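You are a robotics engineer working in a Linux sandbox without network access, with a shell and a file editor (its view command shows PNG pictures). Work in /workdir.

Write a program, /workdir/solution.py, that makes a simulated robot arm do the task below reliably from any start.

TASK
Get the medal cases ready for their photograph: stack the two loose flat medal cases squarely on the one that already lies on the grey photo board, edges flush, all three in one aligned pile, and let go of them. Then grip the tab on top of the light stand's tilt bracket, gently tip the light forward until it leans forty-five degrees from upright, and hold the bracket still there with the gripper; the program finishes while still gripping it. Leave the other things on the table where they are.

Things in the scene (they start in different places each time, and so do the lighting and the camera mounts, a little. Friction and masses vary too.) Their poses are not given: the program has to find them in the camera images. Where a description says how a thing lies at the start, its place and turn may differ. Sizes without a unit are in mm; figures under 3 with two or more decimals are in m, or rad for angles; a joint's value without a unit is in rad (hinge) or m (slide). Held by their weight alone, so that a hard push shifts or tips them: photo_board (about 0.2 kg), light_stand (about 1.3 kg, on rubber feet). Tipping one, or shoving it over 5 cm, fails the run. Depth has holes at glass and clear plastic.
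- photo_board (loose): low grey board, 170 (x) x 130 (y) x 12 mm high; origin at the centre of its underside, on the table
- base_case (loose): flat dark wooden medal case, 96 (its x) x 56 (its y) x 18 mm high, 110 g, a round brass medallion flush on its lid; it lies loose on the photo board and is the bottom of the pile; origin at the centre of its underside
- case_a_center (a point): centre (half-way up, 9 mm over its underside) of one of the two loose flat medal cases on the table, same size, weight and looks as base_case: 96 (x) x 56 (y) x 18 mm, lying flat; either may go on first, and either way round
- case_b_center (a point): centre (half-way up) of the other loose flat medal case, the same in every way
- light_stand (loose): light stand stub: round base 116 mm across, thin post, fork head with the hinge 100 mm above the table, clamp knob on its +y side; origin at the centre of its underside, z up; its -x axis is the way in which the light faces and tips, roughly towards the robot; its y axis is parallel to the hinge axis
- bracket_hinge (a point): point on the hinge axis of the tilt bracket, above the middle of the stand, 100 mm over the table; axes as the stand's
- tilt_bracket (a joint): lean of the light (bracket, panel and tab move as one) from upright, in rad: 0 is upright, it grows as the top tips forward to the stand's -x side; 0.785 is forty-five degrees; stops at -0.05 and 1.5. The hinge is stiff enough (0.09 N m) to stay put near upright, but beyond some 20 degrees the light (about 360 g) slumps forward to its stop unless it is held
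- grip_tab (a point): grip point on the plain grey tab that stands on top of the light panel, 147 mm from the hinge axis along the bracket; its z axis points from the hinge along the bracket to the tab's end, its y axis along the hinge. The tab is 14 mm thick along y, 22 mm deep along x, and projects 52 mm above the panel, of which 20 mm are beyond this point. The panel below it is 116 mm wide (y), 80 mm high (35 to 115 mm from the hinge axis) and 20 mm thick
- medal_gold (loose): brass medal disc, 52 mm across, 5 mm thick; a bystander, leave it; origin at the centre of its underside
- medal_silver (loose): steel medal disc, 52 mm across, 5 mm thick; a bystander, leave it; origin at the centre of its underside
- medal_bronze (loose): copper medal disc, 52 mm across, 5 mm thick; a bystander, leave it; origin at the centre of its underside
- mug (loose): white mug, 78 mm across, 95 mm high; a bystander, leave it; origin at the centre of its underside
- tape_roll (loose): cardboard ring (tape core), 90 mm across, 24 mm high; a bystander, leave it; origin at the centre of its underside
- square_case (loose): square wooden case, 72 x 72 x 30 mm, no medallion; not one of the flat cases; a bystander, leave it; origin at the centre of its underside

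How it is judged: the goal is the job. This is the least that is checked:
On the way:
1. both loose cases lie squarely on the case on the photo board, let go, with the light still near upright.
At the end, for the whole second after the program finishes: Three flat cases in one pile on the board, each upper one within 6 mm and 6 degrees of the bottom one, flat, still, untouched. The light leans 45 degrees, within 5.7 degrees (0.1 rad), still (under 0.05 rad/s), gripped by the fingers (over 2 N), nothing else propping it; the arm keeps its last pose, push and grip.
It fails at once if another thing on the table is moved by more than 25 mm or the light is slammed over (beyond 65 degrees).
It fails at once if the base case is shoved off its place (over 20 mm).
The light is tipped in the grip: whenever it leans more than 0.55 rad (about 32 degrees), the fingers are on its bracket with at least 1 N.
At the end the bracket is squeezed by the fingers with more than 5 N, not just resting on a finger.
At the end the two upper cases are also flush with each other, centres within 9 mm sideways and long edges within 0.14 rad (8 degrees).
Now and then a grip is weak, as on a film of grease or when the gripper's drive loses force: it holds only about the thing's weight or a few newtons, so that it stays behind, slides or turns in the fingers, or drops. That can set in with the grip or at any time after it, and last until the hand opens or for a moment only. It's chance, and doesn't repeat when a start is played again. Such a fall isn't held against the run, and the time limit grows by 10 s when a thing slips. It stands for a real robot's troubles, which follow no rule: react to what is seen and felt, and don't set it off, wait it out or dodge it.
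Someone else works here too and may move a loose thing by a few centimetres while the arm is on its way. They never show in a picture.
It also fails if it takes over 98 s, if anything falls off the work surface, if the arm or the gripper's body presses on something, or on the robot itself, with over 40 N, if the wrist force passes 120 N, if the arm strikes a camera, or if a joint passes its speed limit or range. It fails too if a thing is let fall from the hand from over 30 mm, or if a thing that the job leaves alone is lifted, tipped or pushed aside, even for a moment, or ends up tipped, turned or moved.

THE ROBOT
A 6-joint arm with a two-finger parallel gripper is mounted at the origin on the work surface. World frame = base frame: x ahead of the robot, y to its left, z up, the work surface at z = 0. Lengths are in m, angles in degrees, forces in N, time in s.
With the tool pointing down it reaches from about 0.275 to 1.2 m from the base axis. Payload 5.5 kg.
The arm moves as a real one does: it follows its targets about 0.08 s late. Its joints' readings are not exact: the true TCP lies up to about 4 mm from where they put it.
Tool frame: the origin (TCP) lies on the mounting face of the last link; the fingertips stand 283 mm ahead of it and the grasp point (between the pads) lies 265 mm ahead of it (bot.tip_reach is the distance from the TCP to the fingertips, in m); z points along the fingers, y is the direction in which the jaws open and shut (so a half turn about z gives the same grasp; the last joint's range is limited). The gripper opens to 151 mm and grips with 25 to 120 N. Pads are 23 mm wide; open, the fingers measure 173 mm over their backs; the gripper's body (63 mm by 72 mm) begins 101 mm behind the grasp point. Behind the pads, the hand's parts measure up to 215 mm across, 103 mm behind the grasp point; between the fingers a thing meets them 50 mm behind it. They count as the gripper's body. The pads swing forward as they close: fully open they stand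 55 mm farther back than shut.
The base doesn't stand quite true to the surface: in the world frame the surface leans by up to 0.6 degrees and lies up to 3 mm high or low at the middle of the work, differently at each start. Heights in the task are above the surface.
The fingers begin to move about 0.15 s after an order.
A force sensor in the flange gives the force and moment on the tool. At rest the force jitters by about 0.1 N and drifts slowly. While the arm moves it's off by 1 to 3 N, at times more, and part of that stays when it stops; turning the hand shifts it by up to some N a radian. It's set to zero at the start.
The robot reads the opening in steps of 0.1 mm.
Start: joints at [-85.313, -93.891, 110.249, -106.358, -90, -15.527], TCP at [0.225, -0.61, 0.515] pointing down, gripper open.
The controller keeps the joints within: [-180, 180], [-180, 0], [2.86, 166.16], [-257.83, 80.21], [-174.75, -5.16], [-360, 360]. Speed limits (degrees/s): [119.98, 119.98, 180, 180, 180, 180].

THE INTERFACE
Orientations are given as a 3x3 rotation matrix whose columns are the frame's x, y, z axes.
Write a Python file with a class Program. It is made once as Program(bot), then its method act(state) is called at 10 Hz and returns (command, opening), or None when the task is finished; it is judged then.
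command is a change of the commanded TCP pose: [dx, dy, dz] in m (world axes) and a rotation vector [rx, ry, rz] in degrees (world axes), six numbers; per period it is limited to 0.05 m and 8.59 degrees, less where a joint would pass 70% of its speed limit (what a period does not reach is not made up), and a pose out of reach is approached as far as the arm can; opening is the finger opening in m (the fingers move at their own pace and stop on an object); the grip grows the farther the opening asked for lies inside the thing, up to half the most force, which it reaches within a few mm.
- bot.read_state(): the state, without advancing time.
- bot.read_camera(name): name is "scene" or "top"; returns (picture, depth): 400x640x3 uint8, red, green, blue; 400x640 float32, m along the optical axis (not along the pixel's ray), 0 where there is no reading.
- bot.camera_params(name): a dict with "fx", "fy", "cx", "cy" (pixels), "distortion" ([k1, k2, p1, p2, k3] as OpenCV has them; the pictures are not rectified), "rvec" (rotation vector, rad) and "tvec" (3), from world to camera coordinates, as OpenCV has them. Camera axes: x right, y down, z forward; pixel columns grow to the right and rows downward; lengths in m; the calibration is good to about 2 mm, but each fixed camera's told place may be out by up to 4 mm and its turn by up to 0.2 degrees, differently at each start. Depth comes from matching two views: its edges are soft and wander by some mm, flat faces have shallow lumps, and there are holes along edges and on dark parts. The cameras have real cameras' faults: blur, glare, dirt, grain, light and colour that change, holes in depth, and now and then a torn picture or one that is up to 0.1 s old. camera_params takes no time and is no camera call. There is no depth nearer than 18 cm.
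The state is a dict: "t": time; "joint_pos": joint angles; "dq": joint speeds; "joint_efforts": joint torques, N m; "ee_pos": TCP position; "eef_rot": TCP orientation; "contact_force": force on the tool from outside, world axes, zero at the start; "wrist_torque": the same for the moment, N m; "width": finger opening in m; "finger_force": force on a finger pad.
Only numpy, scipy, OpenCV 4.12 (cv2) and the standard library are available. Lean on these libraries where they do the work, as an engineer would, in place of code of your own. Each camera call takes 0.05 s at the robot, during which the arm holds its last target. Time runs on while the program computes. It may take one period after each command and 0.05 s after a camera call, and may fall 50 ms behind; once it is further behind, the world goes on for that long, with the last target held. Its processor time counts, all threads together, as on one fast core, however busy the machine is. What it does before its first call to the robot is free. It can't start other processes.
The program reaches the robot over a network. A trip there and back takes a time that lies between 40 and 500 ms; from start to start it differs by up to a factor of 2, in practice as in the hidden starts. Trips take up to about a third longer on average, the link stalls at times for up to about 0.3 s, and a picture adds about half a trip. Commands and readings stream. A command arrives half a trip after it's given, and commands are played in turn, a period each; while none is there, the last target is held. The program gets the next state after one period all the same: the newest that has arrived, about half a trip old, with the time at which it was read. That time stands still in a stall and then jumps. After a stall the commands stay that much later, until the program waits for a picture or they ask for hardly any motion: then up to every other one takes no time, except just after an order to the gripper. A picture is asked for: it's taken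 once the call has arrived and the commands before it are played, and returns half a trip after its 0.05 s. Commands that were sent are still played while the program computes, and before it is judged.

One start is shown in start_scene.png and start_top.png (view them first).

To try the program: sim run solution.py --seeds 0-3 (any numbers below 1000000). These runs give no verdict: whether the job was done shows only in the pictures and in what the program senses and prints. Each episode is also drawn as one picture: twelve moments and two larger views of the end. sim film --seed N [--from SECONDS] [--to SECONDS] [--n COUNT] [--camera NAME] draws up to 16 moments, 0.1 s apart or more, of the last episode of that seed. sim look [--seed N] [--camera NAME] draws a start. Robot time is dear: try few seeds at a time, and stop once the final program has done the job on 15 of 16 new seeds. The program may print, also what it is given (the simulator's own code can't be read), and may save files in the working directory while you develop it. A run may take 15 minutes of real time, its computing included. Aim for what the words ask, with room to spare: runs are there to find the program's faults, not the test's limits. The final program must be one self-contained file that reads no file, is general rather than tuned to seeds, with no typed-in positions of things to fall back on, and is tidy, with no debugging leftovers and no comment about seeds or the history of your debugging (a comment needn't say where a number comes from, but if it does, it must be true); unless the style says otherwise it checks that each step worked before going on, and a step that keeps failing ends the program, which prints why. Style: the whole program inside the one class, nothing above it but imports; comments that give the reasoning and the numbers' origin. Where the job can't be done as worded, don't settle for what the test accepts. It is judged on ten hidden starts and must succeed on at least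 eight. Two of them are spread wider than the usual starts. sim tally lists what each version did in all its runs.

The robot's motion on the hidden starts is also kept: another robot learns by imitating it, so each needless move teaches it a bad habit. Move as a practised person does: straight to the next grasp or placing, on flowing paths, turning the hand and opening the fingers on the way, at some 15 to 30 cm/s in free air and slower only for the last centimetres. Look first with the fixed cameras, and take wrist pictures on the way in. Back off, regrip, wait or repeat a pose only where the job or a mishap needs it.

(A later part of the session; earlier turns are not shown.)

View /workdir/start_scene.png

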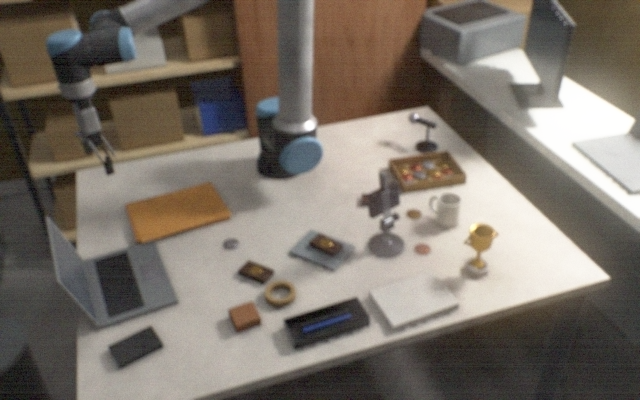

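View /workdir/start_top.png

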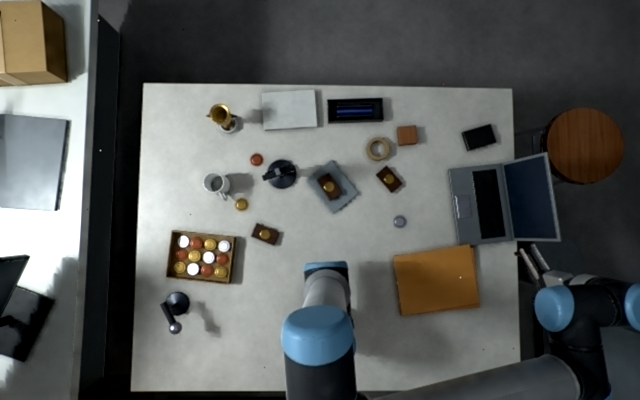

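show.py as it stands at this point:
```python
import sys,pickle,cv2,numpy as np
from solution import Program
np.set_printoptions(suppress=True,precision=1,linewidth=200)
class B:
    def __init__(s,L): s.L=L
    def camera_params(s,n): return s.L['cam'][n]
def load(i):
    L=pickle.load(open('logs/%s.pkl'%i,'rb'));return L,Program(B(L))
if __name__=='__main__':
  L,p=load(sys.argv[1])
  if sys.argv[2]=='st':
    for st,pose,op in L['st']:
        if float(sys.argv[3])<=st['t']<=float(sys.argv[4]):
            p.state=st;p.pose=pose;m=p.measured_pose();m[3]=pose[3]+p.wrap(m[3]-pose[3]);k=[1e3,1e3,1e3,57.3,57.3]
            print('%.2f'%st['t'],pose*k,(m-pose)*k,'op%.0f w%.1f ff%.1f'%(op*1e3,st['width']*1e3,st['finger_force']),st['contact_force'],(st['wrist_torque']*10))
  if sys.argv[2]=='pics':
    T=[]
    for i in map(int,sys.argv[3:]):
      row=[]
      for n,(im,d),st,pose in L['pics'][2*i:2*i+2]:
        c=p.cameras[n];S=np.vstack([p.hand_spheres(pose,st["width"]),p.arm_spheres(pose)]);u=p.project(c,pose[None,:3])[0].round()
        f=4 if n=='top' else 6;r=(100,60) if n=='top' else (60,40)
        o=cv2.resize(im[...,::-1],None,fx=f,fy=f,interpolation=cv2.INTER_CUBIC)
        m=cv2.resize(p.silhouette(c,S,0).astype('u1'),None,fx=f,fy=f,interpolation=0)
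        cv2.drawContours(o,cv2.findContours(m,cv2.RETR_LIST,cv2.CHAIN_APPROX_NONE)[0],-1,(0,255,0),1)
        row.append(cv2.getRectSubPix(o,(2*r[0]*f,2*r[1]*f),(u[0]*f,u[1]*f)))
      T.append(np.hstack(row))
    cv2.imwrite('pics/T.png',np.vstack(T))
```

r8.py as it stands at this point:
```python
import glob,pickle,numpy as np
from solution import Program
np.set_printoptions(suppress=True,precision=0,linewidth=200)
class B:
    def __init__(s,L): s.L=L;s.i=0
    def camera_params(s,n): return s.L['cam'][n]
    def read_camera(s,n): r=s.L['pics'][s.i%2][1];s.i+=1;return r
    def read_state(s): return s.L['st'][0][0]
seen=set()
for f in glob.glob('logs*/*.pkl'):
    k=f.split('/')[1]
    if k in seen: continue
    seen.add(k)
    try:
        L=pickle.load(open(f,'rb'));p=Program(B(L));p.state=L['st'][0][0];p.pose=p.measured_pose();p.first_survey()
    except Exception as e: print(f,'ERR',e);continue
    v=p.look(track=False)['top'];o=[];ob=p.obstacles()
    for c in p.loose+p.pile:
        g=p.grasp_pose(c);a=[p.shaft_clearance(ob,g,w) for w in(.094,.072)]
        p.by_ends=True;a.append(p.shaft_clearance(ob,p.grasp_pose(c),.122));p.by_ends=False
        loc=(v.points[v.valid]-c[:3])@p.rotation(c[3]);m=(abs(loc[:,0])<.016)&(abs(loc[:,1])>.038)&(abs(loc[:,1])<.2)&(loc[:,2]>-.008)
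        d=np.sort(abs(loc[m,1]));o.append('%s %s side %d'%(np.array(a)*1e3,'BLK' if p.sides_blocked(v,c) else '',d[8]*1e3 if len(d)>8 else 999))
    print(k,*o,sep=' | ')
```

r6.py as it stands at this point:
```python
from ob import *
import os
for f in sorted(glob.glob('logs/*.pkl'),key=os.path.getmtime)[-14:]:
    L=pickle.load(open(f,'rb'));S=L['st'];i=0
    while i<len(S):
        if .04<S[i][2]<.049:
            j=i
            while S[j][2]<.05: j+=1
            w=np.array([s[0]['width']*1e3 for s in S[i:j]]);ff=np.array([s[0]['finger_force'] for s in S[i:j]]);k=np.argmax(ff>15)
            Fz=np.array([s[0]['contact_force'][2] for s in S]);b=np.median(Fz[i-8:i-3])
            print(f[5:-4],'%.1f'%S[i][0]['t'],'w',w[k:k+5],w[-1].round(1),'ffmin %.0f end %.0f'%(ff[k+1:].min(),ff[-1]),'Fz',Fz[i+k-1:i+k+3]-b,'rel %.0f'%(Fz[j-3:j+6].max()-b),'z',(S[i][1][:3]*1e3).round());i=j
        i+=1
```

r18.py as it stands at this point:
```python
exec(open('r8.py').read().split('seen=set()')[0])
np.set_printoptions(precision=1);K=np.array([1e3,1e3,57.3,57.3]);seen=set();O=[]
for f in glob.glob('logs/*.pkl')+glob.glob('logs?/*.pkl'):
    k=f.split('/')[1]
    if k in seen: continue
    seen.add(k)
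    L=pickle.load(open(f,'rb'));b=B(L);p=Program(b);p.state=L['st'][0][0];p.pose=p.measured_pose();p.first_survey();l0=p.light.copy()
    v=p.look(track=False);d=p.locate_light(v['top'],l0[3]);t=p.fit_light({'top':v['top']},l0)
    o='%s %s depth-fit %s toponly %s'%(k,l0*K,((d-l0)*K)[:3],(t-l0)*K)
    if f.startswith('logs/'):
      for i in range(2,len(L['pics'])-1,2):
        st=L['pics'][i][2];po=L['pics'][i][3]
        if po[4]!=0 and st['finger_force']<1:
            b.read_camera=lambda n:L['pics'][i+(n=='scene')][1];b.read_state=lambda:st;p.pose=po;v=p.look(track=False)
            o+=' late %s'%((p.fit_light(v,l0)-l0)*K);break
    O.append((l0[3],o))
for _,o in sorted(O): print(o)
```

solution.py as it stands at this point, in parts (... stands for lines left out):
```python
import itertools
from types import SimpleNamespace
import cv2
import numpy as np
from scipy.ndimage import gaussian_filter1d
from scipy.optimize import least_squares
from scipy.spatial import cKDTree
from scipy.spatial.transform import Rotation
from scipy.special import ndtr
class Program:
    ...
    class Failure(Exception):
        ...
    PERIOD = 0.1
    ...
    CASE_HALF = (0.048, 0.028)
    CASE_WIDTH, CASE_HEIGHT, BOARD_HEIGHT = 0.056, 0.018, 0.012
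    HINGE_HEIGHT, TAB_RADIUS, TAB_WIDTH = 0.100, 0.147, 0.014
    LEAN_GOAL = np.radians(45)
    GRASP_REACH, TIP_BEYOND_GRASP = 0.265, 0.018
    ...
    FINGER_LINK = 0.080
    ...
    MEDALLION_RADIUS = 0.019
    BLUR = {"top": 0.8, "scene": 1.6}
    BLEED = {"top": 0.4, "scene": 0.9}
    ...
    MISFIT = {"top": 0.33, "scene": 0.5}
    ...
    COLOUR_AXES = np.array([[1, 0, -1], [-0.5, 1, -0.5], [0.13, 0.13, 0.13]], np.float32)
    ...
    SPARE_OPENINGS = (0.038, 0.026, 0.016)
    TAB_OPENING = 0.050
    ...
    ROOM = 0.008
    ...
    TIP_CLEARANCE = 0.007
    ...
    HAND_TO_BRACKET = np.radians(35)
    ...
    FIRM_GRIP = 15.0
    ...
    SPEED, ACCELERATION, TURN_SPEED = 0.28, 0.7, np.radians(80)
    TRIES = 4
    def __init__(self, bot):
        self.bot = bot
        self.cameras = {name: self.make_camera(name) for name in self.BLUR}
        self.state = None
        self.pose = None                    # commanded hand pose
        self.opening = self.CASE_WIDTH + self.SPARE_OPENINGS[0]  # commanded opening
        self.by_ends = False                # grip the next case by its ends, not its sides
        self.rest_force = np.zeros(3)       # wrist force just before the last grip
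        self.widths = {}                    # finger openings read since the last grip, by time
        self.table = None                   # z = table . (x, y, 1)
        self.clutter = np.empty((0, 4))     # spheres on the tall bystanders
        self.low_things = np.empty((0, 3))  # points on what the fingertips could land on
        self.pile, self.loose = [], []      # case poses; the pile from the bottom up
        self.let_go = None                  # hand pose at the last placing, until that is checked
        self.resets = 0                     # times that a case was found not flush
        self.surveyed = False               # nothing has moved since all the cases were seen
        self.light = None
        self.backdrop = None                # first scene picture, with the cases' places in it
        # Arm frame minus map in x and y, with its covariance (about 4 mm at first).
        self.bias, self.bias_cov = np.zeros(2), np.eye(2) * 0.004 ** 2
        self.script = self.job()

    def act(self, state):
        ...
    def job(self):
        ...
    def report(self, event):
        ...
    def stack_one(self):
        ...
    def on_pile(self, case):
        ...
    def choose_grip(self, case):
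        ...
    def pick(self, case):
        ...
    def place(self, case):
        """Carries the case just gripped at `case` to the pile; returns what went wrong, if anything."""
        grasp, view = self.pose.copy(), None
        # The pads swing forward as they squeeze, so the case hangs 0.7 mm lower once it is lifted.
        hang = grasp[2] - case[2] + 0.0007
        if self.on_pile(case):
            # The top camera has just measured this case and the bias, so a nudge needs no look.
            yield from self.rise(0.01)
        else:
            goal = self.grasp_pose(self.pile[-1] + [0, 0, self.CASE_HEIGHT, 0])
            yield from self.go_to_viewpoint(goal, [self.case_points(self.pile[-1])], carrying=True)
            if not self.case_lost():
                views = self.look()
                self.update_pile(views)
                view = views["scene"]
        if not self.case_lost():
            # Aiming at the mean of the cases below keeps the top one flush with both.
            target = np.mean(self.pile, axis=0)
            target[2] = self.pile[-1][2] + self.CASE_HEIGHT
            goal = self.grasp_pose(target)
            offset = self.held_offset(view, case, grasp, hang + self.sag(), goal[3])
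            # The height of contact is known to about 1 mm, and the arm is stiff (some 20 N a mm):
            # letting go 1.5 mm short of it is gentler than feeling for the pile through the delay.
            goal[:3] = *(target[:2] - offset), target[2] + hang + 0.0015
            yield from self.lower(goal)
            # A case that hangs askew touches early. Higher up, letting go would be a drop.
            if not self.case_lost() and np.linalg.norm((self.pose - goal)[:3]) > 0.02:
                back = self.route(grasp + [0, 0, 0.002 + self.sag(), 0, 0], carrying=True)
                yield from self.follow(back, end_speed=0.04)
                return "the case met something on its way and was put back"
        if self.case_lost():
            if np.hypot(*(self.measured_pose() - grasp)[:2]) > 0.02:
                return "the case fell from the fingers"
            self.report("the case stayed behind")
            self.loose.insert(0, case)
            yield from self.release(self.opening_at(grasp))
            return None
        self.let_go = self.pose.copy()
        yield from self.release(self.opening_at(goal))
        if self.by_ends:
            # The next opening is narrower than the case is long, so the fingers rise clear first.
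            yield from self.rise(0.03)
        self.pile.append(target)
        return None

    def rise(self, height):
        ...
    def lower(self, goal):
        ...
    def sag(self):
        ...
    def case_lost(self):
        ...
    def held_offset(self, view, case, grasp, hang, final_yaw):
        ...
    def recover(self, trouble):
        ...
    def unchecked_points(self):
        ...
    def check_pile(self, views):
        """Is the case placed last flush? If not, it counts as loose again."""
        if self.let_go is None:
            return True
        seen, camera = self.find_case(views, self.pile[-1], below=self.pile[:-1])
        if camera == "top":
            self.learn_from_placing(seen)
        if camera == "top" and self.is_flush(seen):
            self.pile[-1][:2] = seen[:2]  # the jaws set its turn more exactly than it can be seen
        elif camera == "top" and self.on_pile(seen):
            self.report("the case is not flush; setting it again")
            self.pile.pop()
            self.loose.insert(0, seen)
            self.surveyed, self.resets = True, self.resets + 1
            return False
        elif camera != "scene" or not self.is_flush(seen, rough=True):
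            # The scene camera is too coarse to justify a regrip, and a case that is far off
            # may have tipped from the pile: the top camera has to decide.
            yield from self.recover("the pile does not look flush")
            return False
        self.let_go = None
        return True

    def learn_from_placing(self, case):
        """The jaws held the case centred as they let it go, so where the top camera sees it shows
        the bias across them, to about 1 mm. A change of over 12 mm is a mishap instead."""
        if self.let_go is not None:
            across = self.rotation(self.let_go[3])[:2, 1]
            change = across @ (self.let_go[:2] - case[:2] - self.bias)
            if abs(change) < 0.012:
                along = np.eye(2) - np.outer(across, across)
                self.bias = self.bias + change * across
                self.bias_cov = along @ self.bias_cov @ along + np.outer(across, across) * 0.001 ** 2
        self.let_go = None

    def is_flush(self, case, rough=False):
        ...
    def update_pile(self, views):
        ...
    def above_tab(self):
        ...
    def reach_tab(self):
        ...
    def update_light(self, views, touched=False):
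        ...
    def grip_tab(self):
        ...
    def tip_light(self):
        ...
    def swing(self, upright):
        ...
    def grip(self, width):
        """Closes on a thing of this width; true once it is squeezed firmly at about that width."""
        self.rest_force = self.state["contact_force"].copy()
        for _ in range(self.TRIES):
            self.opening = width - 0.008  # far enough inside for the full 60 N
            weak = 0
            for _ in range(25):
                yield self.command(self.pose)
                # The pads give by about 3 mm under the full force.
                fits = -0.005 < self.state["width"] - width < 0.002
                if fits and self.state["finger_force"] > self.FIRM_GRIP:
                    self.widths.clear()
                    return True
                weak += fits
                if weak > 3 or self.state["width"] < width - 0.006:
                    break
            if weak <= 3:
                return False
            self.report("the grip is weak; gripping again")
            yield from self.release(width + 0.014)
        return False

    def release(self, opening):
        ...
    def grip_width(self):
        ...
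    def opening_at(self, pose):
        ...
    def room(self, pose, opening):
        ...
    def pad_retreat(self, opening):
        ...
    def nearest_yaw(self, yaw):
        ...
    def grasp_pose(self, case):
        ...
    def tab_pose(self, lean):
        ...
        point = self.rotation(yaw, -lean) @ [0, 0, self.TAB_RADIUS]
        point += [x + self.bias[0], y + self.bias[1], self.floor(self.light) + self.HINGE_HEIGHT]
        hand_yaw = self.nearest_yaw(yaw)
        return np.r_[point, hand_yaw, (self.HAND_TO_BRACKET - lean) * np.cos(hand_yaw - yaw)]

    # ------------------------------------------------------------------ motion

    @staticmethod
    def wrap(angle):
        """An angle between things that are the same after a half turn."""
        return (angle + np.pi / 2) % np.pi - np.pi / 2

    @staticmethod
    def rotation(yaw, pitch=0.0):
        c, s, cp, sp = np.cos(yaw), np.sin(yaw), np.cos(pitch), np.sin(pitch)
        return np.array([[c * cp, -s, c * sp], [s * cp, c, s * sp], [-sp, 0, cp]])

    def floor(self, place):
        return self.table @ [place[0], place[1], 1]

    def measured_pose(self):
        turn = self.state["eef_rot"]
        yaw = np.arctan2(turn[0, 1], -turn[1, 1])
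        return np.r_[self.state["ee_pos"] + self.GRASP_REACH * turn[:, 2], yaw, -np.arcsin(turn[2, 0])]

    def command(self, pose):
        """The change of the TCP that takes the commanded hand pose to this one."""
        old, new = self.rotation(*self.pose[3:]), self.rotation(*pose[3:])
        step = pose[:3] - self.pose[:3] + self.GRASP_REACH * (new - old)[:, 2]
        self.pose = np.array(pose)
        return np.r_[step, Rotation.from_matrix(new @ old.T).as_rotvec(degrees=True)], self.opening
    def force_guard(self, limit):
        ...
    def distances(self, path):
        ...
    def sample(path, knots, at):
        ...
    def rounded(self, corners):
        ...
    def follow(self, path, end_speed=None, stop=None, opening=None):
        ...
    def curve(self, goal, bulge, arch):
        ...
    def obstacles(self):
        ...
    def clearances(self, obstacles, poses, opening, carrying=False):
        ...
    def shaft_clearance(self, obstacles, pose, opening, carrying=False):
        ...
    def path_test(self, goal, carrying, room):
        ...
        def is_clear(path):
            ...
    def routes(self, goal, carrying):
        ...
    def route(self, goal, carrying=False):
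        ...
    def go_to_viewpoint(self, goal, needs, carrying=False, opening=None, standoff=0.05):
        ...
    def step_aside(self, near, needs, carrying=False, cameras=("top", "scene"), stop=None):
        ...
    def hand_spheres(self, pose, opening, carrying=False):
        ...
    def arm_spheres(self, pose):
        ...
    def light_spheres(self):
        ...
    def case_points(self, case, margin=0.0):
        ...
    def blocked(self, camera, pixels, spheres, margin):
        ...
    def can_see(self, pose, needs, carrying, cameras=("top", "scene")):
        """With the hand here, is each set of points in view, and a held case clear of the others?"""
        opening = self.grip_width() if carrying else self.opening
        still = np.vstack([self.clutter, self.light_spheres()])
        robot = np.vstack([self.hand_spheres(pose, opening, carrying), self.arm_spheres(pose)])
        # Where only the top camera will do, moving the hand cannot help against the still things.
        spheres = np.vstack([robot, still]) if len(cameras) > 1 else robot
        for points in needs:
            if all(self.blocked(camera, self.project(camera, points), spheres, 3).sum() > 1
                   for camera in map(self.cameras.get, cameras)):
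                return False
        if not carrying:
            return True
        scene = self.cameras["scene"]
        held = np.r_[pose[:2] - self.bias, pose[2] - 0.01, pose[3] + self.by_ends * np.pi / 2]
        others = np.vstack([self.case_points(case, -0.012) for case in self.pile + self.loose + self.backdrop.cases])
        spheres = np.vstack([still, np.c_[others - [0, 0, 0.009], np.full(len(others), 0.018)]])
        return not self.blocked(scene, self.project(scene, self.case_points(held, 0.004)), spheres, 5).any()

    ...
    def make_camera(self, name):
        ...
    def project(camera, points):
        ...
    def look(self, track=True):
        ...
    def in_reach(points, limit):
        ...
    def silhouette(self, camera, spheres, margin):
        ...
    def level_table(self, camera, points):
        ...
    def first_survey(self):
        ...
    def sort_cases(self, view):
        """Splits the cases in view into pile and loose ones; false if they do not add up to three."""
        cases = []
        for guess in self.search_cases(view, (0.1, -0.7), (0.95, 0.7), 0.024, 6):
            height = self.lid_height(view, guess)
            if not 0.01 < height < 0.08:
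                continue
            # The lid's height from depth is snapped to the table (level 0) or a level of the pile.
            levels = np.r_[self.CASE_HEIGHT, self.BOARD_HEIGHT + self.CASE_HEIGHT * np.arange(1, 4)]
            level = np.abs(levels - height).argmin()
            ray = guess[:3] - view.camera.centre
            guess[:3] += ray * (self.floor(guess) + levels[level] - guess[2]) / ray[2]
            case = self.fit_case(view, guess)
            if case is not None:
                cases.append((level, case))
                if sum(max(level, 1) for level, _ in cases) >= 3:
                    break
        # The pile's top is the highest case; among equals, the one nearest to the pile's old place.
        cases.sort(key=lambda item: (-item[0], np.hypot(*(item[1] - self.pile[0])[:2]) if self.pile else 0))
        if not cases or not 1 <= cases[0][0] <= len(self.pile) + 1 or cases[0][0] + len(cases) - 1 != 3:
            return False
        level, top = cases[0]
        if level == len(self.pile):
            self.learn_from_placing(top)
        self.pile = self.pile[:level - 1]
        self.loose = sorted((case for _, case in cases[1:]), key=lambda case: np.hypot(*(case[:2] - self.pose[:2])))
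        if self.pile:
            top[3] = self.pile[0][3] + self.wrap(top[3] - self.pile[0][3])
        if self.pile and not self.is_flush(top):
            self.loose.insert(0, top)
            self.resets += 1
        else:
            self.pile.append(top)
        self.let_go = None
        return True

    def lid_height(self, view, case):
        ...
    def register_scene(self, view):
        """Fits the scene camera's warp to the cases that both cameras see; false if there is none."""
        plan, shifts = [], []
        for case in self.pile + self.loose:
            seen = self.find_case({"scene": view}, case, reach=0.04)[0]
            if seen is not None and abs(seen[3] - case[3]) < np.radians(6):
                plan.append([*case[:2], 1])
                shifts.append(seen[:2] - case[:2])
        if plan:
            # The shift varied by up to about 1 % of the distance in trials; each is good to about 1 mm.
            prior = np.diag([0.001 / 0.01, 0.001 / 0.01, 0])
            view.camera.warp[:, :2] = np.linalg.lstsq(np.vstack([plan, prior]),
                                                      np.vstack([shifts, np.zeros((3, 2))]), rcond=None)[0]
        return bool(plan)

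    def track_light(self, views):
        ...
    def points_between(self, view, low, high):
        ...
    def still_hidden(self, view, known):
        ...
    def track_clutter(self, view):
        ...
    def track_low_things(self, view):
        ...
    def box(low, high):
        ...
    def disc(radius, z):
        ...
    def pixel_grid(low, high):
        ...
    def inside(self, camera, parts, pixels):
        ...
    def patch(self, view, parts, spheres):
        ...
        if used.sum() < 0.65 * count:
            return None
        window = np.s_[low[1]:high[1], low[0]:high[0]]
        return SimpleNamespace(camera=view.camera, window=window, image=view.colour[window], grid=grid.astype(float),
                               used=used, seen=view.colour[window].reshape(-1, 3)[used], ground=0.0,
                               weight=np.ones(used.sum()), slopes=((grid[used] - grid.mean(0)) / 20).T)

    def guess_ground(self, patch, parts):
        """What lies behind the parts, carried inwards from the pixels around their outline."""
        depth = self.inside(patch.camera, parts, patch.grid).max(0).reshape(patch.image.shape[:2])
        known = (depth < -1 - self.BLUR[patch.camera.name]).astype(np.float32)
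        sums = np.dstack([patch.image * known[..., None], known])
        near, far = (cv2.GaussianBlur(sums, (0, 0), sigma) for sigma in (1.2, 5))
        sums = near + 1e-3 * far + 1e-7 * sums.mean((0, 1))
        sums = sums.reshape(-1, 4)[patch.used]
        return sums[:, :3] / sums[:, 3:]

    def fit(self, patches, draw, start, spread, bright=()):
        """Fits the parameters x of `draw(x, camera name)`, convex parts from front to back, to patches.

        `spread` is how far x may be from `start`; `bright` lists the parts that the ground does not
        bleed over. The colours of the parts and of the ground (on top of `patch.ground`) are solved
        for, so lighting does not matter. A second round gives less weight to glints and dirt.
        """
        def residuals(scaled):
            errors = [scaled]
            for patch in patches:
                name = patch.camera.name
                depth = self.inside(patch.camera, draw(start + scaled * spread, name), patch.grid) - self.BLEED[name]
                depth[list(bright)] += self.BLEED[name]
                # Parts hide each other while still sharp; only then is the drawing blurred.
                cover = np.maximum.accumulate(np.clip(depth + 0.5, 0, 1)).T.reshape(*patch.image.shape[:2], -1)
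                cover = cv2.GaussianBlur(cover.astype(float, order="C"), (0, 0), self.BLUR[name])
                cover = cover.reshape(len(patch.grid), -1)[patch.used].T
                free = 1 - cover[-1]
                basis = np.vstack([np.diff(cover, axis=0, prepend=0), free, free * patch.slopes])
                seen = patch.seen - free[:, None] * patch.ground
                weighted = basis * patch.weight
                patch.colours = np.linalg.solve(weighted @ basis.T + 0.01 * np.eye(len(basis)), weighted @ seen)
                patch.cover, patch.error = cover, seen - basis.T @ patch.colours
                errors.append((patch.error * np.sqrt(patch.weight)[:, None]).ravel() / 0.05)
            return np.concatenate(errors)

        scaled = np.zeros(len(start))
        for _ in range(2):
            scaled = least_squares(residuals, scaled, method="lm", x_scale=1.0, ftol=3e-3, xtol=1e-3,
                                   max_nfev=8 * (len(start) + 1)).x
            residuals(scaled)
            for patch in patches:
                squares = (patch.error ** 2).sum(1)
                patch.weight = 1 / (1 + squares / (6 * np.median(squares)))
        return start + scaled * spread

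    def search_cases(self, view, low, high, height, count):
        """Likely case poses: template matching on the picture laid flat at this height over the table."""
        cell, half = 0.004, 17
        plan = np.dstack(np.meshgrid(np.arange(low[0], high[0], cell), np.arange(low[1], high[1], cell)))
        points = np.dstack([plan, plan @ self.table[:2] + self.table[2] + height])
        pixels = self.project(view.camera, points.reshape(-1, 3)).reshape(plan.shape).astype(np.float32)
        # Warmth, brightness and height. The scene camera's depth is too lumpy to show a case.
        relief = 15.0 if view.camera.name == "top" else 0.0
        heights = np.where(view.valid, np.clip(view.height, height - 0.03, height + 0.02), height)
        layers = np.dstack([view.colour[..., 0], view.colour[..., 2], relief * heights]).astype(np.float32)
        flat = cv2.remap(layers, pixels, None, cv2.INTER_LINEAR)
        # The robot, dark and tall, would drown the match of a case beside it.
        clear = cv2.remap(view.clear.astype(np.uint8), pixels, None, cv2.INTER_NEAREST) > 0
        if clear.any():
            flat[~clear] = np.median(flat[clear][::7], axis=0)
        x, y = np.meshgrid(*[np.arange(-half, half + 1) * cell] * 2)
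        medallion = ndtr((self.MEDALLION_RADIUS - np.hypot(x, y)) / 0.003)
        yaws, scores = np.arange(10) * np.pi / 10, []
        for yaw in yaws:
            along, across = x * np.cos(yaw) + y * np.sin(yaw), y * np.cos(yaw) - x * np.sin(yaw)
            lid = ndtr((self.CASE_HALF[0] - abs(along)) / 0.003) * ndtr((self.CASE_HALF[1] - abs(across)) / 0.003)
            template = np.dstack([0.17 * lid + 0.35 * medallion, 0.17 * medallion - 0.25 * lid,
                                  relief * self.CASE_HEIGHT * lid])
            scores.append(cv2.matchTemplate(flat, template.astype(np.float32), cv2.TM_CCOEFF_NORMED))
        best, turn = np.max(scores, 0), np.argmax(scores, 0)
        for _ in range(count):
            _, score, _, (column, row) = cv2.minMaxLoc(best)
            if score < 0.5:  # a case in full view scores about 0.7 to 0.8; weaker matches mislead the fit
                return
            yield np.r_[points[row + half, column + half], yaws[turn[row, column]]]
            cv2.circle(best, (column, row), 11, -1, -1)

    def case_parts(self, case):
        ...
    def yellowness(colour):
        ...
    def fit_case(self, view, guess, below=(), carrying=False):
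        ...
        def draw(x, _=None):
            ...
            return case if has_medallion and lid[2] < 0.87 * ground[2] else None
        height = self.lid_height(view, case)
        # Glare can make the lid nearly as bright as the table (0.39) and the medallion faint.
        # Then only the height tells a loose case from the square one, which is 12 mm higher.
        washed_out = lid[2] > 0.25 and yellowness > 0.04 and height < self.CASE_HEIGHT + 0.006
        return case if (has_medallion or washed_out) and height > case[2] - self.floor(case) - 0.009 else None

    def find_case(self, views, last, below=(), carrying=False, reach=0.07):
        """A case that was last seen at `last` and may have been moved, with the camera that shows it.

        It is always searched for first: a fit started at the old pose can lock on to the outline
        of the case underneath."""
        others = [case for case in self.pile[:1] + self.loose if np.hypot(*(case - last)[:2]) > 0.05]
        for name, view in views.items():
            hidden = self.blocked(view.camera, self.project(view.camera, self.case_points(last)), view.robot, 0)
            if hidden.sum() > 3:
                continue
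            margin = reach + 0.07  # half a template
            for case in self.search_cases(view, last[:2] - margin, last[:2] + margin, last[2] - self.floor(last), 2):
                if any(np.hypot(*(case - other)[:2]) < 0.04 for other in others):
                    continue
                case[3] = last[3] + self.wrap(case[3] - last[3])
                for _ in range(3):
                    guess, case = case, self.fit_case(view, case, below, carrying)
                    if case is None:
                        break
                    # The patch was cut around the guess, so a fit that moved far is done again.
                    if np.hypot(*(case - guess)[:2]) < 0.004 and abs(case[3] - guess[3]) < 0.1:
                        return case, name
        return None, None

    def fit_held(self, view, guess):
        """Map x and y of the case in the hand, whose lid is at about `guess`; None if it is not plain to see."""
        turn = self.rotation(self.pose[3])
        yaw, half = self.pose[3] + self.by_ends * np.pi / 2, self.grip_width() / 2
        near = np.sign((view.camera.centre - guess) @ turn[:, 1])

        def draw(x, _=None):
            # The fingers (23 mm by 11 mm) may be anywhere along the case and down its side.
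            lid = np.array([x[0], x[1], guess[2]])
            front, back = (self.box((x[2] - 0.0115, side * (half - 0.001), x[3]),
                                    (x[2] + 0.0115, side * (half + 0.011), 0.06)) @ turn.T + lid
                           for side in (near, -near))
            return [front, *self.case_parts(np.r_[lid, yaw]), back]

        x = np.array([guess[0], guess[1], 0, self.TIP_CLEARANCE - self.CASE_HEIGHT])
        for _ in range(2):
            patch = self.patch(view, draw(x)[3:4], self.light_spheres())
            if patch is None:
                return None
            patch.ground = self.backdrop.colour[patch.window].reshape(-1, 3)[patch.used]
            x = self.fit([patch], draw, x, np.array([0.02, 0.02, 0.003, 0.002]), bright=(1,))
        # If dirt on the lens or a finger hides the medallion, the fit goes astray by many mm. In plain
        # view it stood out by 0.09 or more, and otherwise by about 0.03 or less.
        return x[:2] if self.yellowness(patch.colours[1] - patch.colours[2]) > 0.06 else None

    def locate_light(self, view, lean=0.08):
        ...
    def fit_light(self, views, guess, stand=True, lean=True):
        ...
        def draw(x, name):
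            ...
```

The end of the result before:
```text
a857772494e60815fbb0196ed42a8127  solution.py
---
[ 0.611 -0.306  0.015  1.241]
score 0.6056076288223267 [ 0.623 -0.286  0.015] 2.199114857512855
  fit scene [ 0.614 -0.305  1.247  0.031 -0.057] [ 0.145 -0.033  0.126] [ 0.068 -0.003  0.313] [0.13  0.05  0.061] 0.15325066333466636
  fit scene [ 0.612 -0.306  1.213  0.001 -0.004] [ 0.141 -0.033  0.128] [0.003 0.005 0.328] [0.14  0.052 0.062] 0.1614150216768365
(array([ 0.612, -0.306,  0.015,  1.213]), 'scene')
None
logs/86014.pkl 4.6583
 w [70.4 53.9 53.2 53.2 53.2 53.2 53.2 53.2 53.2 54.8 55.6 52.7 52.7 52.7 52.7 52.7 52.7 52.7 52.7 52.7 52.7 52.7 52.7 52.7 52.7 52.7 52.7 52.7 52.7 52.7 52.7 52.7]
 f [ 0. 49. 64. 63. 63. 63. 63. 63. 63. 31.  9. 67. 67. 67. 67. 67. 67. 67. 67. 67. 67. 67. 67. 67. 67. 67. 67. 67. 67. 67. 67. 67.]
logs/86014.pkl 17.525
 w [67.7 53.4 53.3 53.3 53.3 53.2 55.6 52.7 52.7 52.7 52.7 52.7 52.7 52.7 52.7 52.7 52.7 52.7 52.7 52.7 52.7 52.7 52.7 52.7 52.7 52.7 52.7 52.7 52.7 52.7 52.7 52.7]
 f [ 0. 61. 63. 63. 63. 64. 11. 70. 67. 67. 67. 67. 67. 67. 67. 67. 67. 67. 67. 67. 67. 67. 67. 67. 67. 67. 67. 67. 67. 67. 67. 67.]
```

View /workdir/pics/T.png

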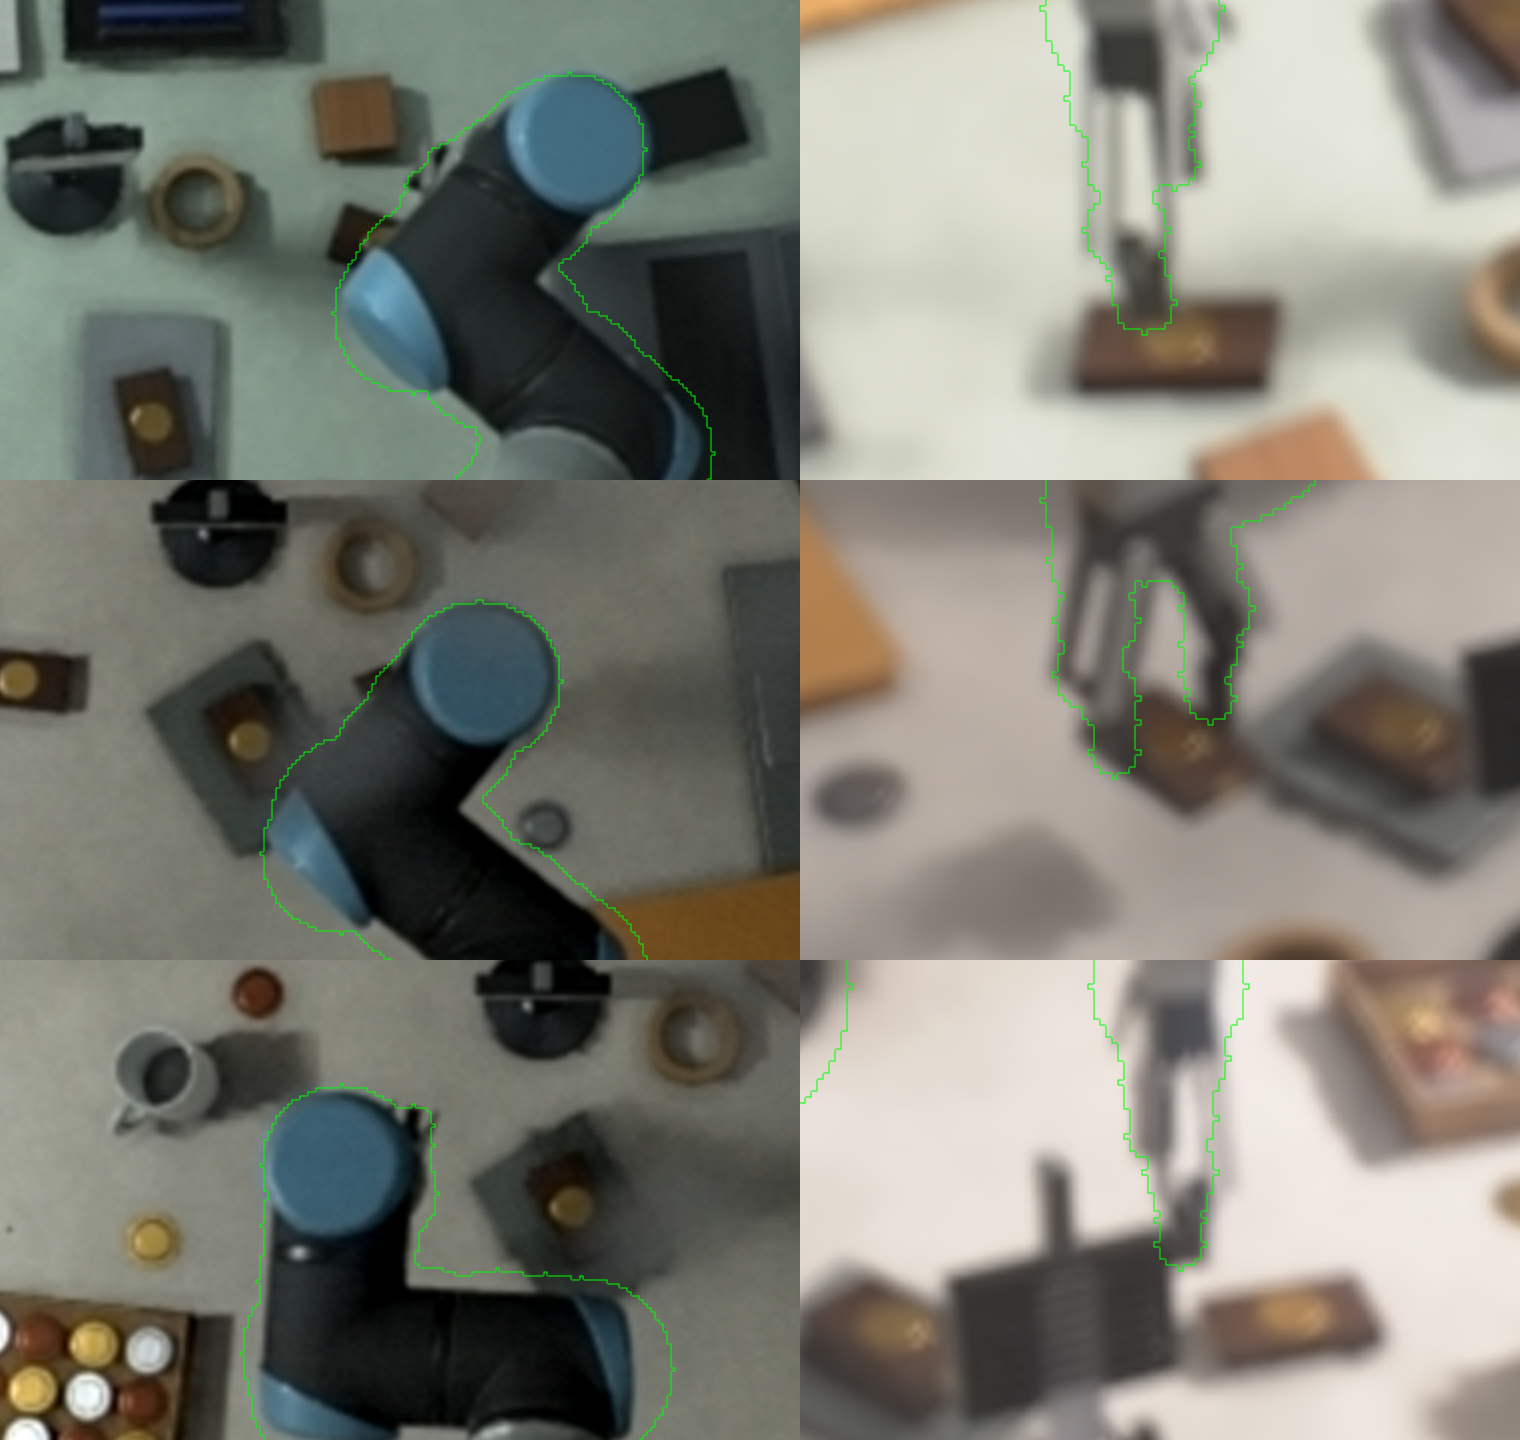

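```bash
cd /workdir && python r6.py | grep -e 86014 -e 17961 -e 83980; python show.py 86014 st 12.2 13.9 | cut -c1-130; cat > r21.py <<'E'
exec(open('r8.py').read().split('seen=set()')[0])
np.set_printoptions(precision=1);seen=set();D=[];W=[]
for f in glob.glob('logs/*.pkl')+glob.glob('logs?/*.pkl'):
    k=f.split('/')[1]
    if k in seen: continue
    seen.add(k)
    L=pickle.load(open(f,'rb'));b=B(L);p=Program(b);p.state=L['st'][0][0];p.pose=p.measured_pose();p.first_survey();v=p.look(track=False)
    r=[p.find_case({'scene':v['scene']},c,reach=.04)[0] for c in p.pile+p.loose]
    d=[np.nan if a is None else (a[3]-c[3])*57.3 for a,c in zip(r,p.pile+p.loose)];D.append(d)
    w=[];S=L['st']
    for i in range(1,len(S)-6):
        if S[i][0]['finger_force']>15>=S[i-1][0]['finger_force'] and S[i][0]['width']>.04: w.append(round(S[i+2][0]['width']*1e3,1))
    W+=w
    if np.nanmax(np.abs(d))>3.5 or max(w,default=0)>53.9 or k[:-4] in('86014','17961'): print(k,np.array(d),w)
D=np.array(D);print(len(D),np.nanmean(D,0),np.nanstd(D,0),np.sort(W)[-14:],len(W))
E
python r21.py
```

```text
17961 4.7 w [54.9 53.4 53.4 53.4 53.4] 53.4 ffmin 63 end 63 Fz [-1.  42.3  7.5 -3.2] rel -1 z [ 476. -370.   20.]
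17961 12.1 w [53.4 53.4 53.4 53.3 53.3] 53.3 ffmin 63 end 63 Fz [-0.5  8.2  8.1  8.2] rel -0 z [532. 244.  19.]
83980 4.8 w [54.8 53.4 53.4 53.4 53.4] 53.4 ffmin 63 end 63 Fz [-0.1 36.7  6.7 -1.8] rel 0 z [ 611. -306.   17.]
83980 11.9 w [54.9 53.4 53.4 53.4 53.4] 53.4 ffmin 63 end 63 Fz [-0.1 41.5  8.3 -2.3] rel 1 z [559. 150.  20.]
86014 4.7 w [53.9 53.2 53.2 53.2 53.2] 52.7 ffmin 9 end 67 Fz [ 0.  25.   7.7 -1.8] rel 0 z [ 572. -340.   18.]
86014 12.6 w [55.4 55.4 55.1 55.1 55.1] 55.1 ffmin 58 end 61 Fz [-0.2 11.7 12.2 -1.4] rel 1 z [450.  -2.  49.]
86014 17.5 w [53.4 53.3 53.3 53.3 53.2] 52.7 ffmin 11 end 67 Fz [ 0.2 16.   9.6 -1.5] rel 9 z [476. 220.  20.]
12.23 [449.6  -1.2  64.   15.2   0. ] [-0.  25.5 24.1  1.6 -0. ] op94 w94.0 ff0.0 [-3.1  3.4  0.4] [-0.8  0.2  0.3]
12.33 [449.6  -1.8  58.1  15.2   0. ] [ 0.2 10.3 21.2  0.2 -0. ] op94 w94.0 ff0.0 [-3.3  3.   0.4] [-2.1 -0.1  0.3]
12.43 [449.6  -2.1  52.3  15.2   0. ] [ 0.1  3.1 17.5  0.  -0. ] op94 w94.0 ff0.0 [-2.5  3.2  0.4] [-1.5 -0.1  0.4]
12.53 [449.6  -2.2  49.1  15.2   0. ] [-0.1  0.7 11.9 -0.   0. ] op94 w94.0 ff0.0 [-2.8  4.3  0.8] [-0.7  0.1  0.1]
12.63 [449.6  -2.2  49.1  15.2   0. ] [-0.   0.2  6.  -0.   0. ] op48 w94.0 ff0.0 [-2.7  4.1  0.3] [-0.6 -0.4  0.4]
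12.73 [449.6  -2.2  49.1  15.2   0. ] [-0.1  0.1  1.5 -0.   0. ] op48 w94.0 ff0.0 [-2.3  4.   0.4] [-0.4 -0.4  0.2]
12.82 [449.6  -2.2  49.1  15.2   0. ] [-0.2  0.1  0.  -0.   0. ] op48 w94.0 ff0.0 [-3.   3.8 -0.2] [-0.3 -0.1  0.3]
12.93 [449.6  -2.2  49.1  15.2   0. ] [-0.1  0.  -0.1 -0.   0. ] op48 w83.7 ff0.0 [-2.9  3.9 -0.1] [-0.4 -0.3  0.1]
13.03 [449.6  -2.2  49.1  15.2   0. ] [-0. -0. -0. -0.  0.] op48 w67.7 ff0.0 [-3.   3.9 -0.4] [-0.6 -0.3  0.4]
13.13 [449.6  -2.2  51.4  15.2   0. ] [ 0.8 -0.4 -1.5  0.  -0.1] op48 w55.4 ff58.5 [-3.5  4.  11.5] [2.9 3.8 0.1]
13.23 [449.6  -2.2  56.8  15.2   0. ] [ 0.9 -0.4 -6.9  0.  -0.1] op48 w55.4 ff58.3 [-3.9  4.1 12. ] [1.8 3.3 0. ]
13.33 [449.6  -2.2  59.1  15.2   0. ] [ 0.1 -0.1 -8.6  0.  -0. ] op48 w55.1 ff60.5 [-3.6  4.3 -1.6] [-0.1  0.   0.5]
13.43 [449.3  -2.4  59.2  16.    0. ] [ 0.   0.3 -5.2 -0.8  0. ] op48 w55.1 ff60.5 [-3.2  4.4 -1.5] [-0.2  0.3  0.3]
13.53 [448.6  -3.   59.2  18.2   0. ] [ 1.   0.8 -1.4 -3.   0. ] op48 w55.1 ff60.5 [-2.7  4.5 -0.7] [-0.1 -0.2  0.3]
13.62 [448.   -3.5  58.6  19.7   0. ] [ 1.6  1.2  0.5 -4.2 -0. ] op48 w55.1 ff60.5 [-2.6  4.1 -0.8] [-0.3 -0.3  0.3]
13.73 [447.5  -3.8  57.4  20.7   0. ] [ 1.4  1.1  1.7 -3.5  0. ] op48 w55.1 ff60.5 [-2.9  3.8 -1.1] [-0.3 -0.2  0.3]
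13.83 [447.1  -4.1  55.6  21.5   0. ] [ 1.1  0.9  3.3 -2.6  0. ] op48 w55.1 ff60.5 [-2.2  4.3 -1. ] [-0.3 -0.2  0.4]
86014.pkl [ 3.9 -1.5  1. ] [53.2, 52.7, 55.1, 53.3, 52.7]
59766.pkl [-1.4 -0.  -1.1] [95.8, 53.3]
17961.pkl [-0.9 -0.8  nan] [53.4, 53.4]
15676.pkl [-0.5  0.2  nan] [93.8, 53.1]
14484.pkl [ 0.3  0.9 -0.6] [53.3, 68.3, 53.3]
55620.pkl [ 0.2  0.3 -0.9] [53.0, 53.0, 93.7]
81933.pkl [1.  0.7 nan] [94.8, 53.1]
89585.pkl [0.3 0.  nan] [53.2, 94.1, 93.0]
96929.pkl [-0.  -2.1  nan] [54.6, 53.3]
49 [ 0.1 -0.1  0.4] [1.1 0.9 1.3] [53.4 53.6 53.6 53.6 53.7 54.6 55.1 68.3 93.  93.7 93.8 94.1 94.8 95.8] 114
```

```bash
cd /workdir && cp solution.py sol_v2.py && cat > e5.py <<'E'
exec(open('ed.py').read())
# view of a case
R('''        for points in needs:
            if all(self.blocked(camera, self.project(camera, points), spheres, 3).sum() > 1
                   for camera in map(self.cameras.get, cameras)):
                return False
''','''
        def shows(camera, points):
            pixels = self.project(camera, points)
            # In the blurred scene picture, a case that a finger cuts into passes for a turned one.
            return (self.blocked(camera, pixels, spheres, 3).sum() <= 1
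                    and (camera.name == "top" or not self.blocked(camera, pixels, robot, 6).any()))

        if not all(any(shows(self.cameras[name], points) for name in cameras) for points in needs):
            return False
''')
R('''    def search_cases(self, view, low, high, height, count):''','''    def search_cases(self, view, low, high, height, yaws, count):''')
R('''        # The robot, dark and tall, would drown the match of a case beside it.
        clear = cv2.remap(view.clear.astype(np.uint8), pixels, None, cv2.INTER_NEAREST) > 0
        if clear.any():
            flat[~clear] = np.median(flat[clear][::7], axis=0)
''','''        # The robot, dark and tall, would drown the match of a case beside it.
        flat = self.fill_in(flat, cv2.remap(view.clear.astype(np.uint8), pixels, None, cv2.INTER_NEAREST) > 0)
''')
R("        yaws, scores = np.arange(10) * np.pi / 10, []\n","        scores = []\n")
R("(0.95, 0.7), 0.024, 6)","(0.95, 0.7), 0.024, np.arange(10) * np.pi / 10, 6)")
B('''    def guess_ground''','''    def fit(self''','''    @staticmethod
    def fill_in(image, known):
        """The image with its unknown pixels carried inwards from the known ones around them."""
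        sums = np.dstack([image * known[..., None], known]).astype(np.float32)
        near, far = (cv2.GaussianBlur(sums, (0, 0), sigma) for sigma in (1.2, 5))
        sums = near + 1e-3 * far + 1e-7 * sums.mean((0, 1))
        return np.where(known[..., None], image, sums[..., :3] / (sums[..., 3:] + 1e-20))

    def guess_ground(self, patch, parts):
        """What lies behind the parts, judged by the pixels around their outline."""
        depth = self.inside(patch.camera, parts, patch.grid).max(0).reshape(patch.image.shape[:2])
        return self.fill_in(patch.image, depth < -1 - self.BLUR[patch.camera.name]).reshape(-1, 3)[patch.used]

''')
B('''    def find_case''','''    def fit_held''','''    def find_case(self, views, last, below=(), carrying=False, reach=0.07):
        """A case that was last seen at `last` and may have been moved, with the camera that shows it.

        It is always searched for first: a fit started at the old pose can lock on to the outline
        of the case underneath. A case that has turned by over 30 degrees or is partly hidden is
        easily misread, and is left to a survey from above."""
        others = [case for case in self.pile[:1] + self.loose if np.hypot(*(case - last)[:2]) > 0.05]
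        yaws = last[3] + np.radians([-20, -10, 0, 10, 20])
        margin = reach + 0.07  # half a template
        for name, view in views.items():
            if self.hidden_points(view, last) > 3:
                continue
            guesses = self.search_cases(view, last[:2] - margin, last[:2] + margin, last[2] - self.floor(last), yaws, 2)
            for case in guesses:
                if any(np.hypot(*(case - other)[:2]) < 0.04 for other in others):
                    continue
                for _ in range(3):
                    guess, case = case, self.fit_case(view, case, below, carrying)
                    if (case is None or abs(case[3] - last[3]) > np.radians(30)
                            or self.hidden_points(view, case) > (3 if name == "top" else 1)):
                        break
                    # The patch was cut around the guess, so a fit that moved far is done again.
                    if np.hypot(*(case - guess)[:2]) < 0.004 and abs(case[3] - guess[3]) < 0.1:
                        return case, name
        return None, None

    def hidden_points(self, view, case):
        """How many of the nine points on a case's lid the robot hides."""
        return self.blocked(view.camera, self.project(view.camera, self.case_points(case)), view.robot, 0).sum()

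''')
# turn of the cases
R('''                shifts.append(seen[:2] - case[:2])
''','''                shifts.append(seen[:2] - case[:2])
                case[3] = (case[3] + seen[3]) / 2  # they agree within about 1 degree, unless a lens is dirty
''')
R('''        """Fits the scene camera's warp to the cases that both cameras see; false if there is none."""''','''        """Fits the scene camera's warp to the cases that both cameras see, and averages their turns;
        false if there is no such case."""''')
R('''        self.resets = 0 ''','''        self.squared = True                 # the top case's turn is known better than it can be seen
        self.resets = 0 ''')
R('''        self.let_go = self.pose.copy()
''','''        self.let_go = self.pose.copy()
        # Flat on the case the pads sink in by 2.3 to 3 mm; each degree askew takes 0.4 mm off that.
        self.squared = min(self.widths.values()) < self.grip_width() - 0.002
''')
B('''        if camera == "top":
            self.learn_from''','''        elif camera == "top" and self.on_pile''','''        if camera == "top":
            seen = self.read_placing(seen)
        if camera == "top" and self.is_flush(seen):
            self.pile[-1] = seen
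''')
B('''    def learn_from_placing''','''        if self.let_go is not None:''','''    def read_placing(self, case):
        """The pile's top case as the top camera sees it, with its turn as the jaws set it: dirt on
        the lens can misread a turn by 8 degrees.

        The jaws held it centred as they let it go, so where it lies also shows the bias across
        them, to about 1 mm. A change of over 12 mm is a mishap instead."""
        if self.squared and self.on_pile(case) and abs(self.wrap(case[3] - self.pile[-1][3])) < np.radians(10):
            case = np.r_[case[:3], self.pile[-1][3]]
''')
R('''np.outer(across, across) * 0.001 ** 2
        self.let_go = None
''','''np.outer(across, across) * 0.001 ** 2
        self.let_go = None
        return case
''')
R("            self.learn_from_placing(top)\n","            top = self.read_placing(top)\n")
# grip gives up sooner
B('''            weak = 0
''','''            self.report("the grip is weak; gripping again")''','''            pressing, stuck = self.force_guard(20), set()
            for _ in range(25):
                yield self.command(self.pose)
                # The pads give by about 3 mm under the full force.
                fits = -0.005 < self.state["width"] - width < 0.002
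                if fits and self.state["finger_force"] > self.FIRM_GRIP:
                    self.widths.clear()
                    return True
                # A sound grip builds up within two readings of the first touch.
                if fits or self.state["finger_force"] > 1 or pressing():
                    stuck.add(self.state["t"])
                if len(stuck) > 3 or self.state["width"] < width - 0.006:
                    break
            if not fits:
                return False
''')
W()
E
python e5.py; python -m pyflakes solution.py; awk 'length>119{print FNR}' solution.py
cat > r22.py <<'E'
exec(open('r8.py').read().split('seen=set()')[0])
import sol_v2,time
np.set_printoptions(precision=1);K=np.array([1e3,1e3,1e3,57.3])
from collections import Counter
C=Counter();T=[0,0]
for f in glob.glob('logs/*.pkl'):
    L=pickle.load(open(f,'rb'));res=[];l=[]
    for m,P in enumerate((sol_v2.Program,Program)):
        b=B(L);p=P(b);p.state=L['st'][0][0];p.pose=p.measured_pose();r=[];t=time.process_time();p.first_survey();T[m]+=time.process_time()-t;l.append(p.light)
        for i in (2,4,6):
            if i+1>=len(L['pics']): break
            b.read_camera=lambda n:L['pics'][i+(n=='scene')][1];b.read_state=lambda:L['pics'][i][2];p.pose=L['pics'][i][3]
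            v=p.look(track=False);c={2:p.loose[0],4:p.pile[0],6:p.loose[1]}[i]
            r+=[(p.find_case({n:v[n]},c,carrying=i==4)[0],c) for n in v]
        res.append(r)
    if abs(l[0]-l[1]).max()>.01 or abs(l[0]-l[1])[:2].max()>.001: print('light',f,(l[0]-l[1])*[1e3,1e3,57,57])
    for j,((a,c0),(c,c1)) in enumerate(zip(*res)):
        C[j,a is not None,c is not None]+=1
        if (a is None)!=(c is None) or (a is not None and (np.hypot(*(a-c)[:2])>.002 or abs(p.wrap(a[3]-c[3]))>.05)): print(f,j,None if a is None else (a-c0)*K,None if c is None else (c-c1)*K)
print(sorted(C.items()),T)
E
python r22.py
```

```text
1168
logs/86014.pkl 2 [  2.    1.    0.  -28.3] [ 0.6 -0.2  0.  -1.4]
logs/64028.pkl 5 [  9.5  -1.8   0.  -56.1] [ 2.4 -0.2  0.   2.6]
logs/45104.pkl 1 None [-34.3   3.7  -0.1  -0.7]
logs/26876.pkl 5 [22.  -0.7 -0.   1.7] [20.6 -3.4 -0.   0.4]
logs/89585.pkl 2 [-0.5  0.2 -0.  -1.8] None
[((0, False, False), 34), ((0, True, True), 1), ((1, False, True), 1), ((1, True, True), 34), ((2, False, False), 7), ((2, True, False), 1), ((2, True, True), 27), ((3, False, False), 2), ((3, True, True), 33), ((4, False, False), 14), ((4, True, True), 21), ((5, False, False), 13), ((5, True, True), 22)] [58.535777266999986, 55.665247671999936]
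```

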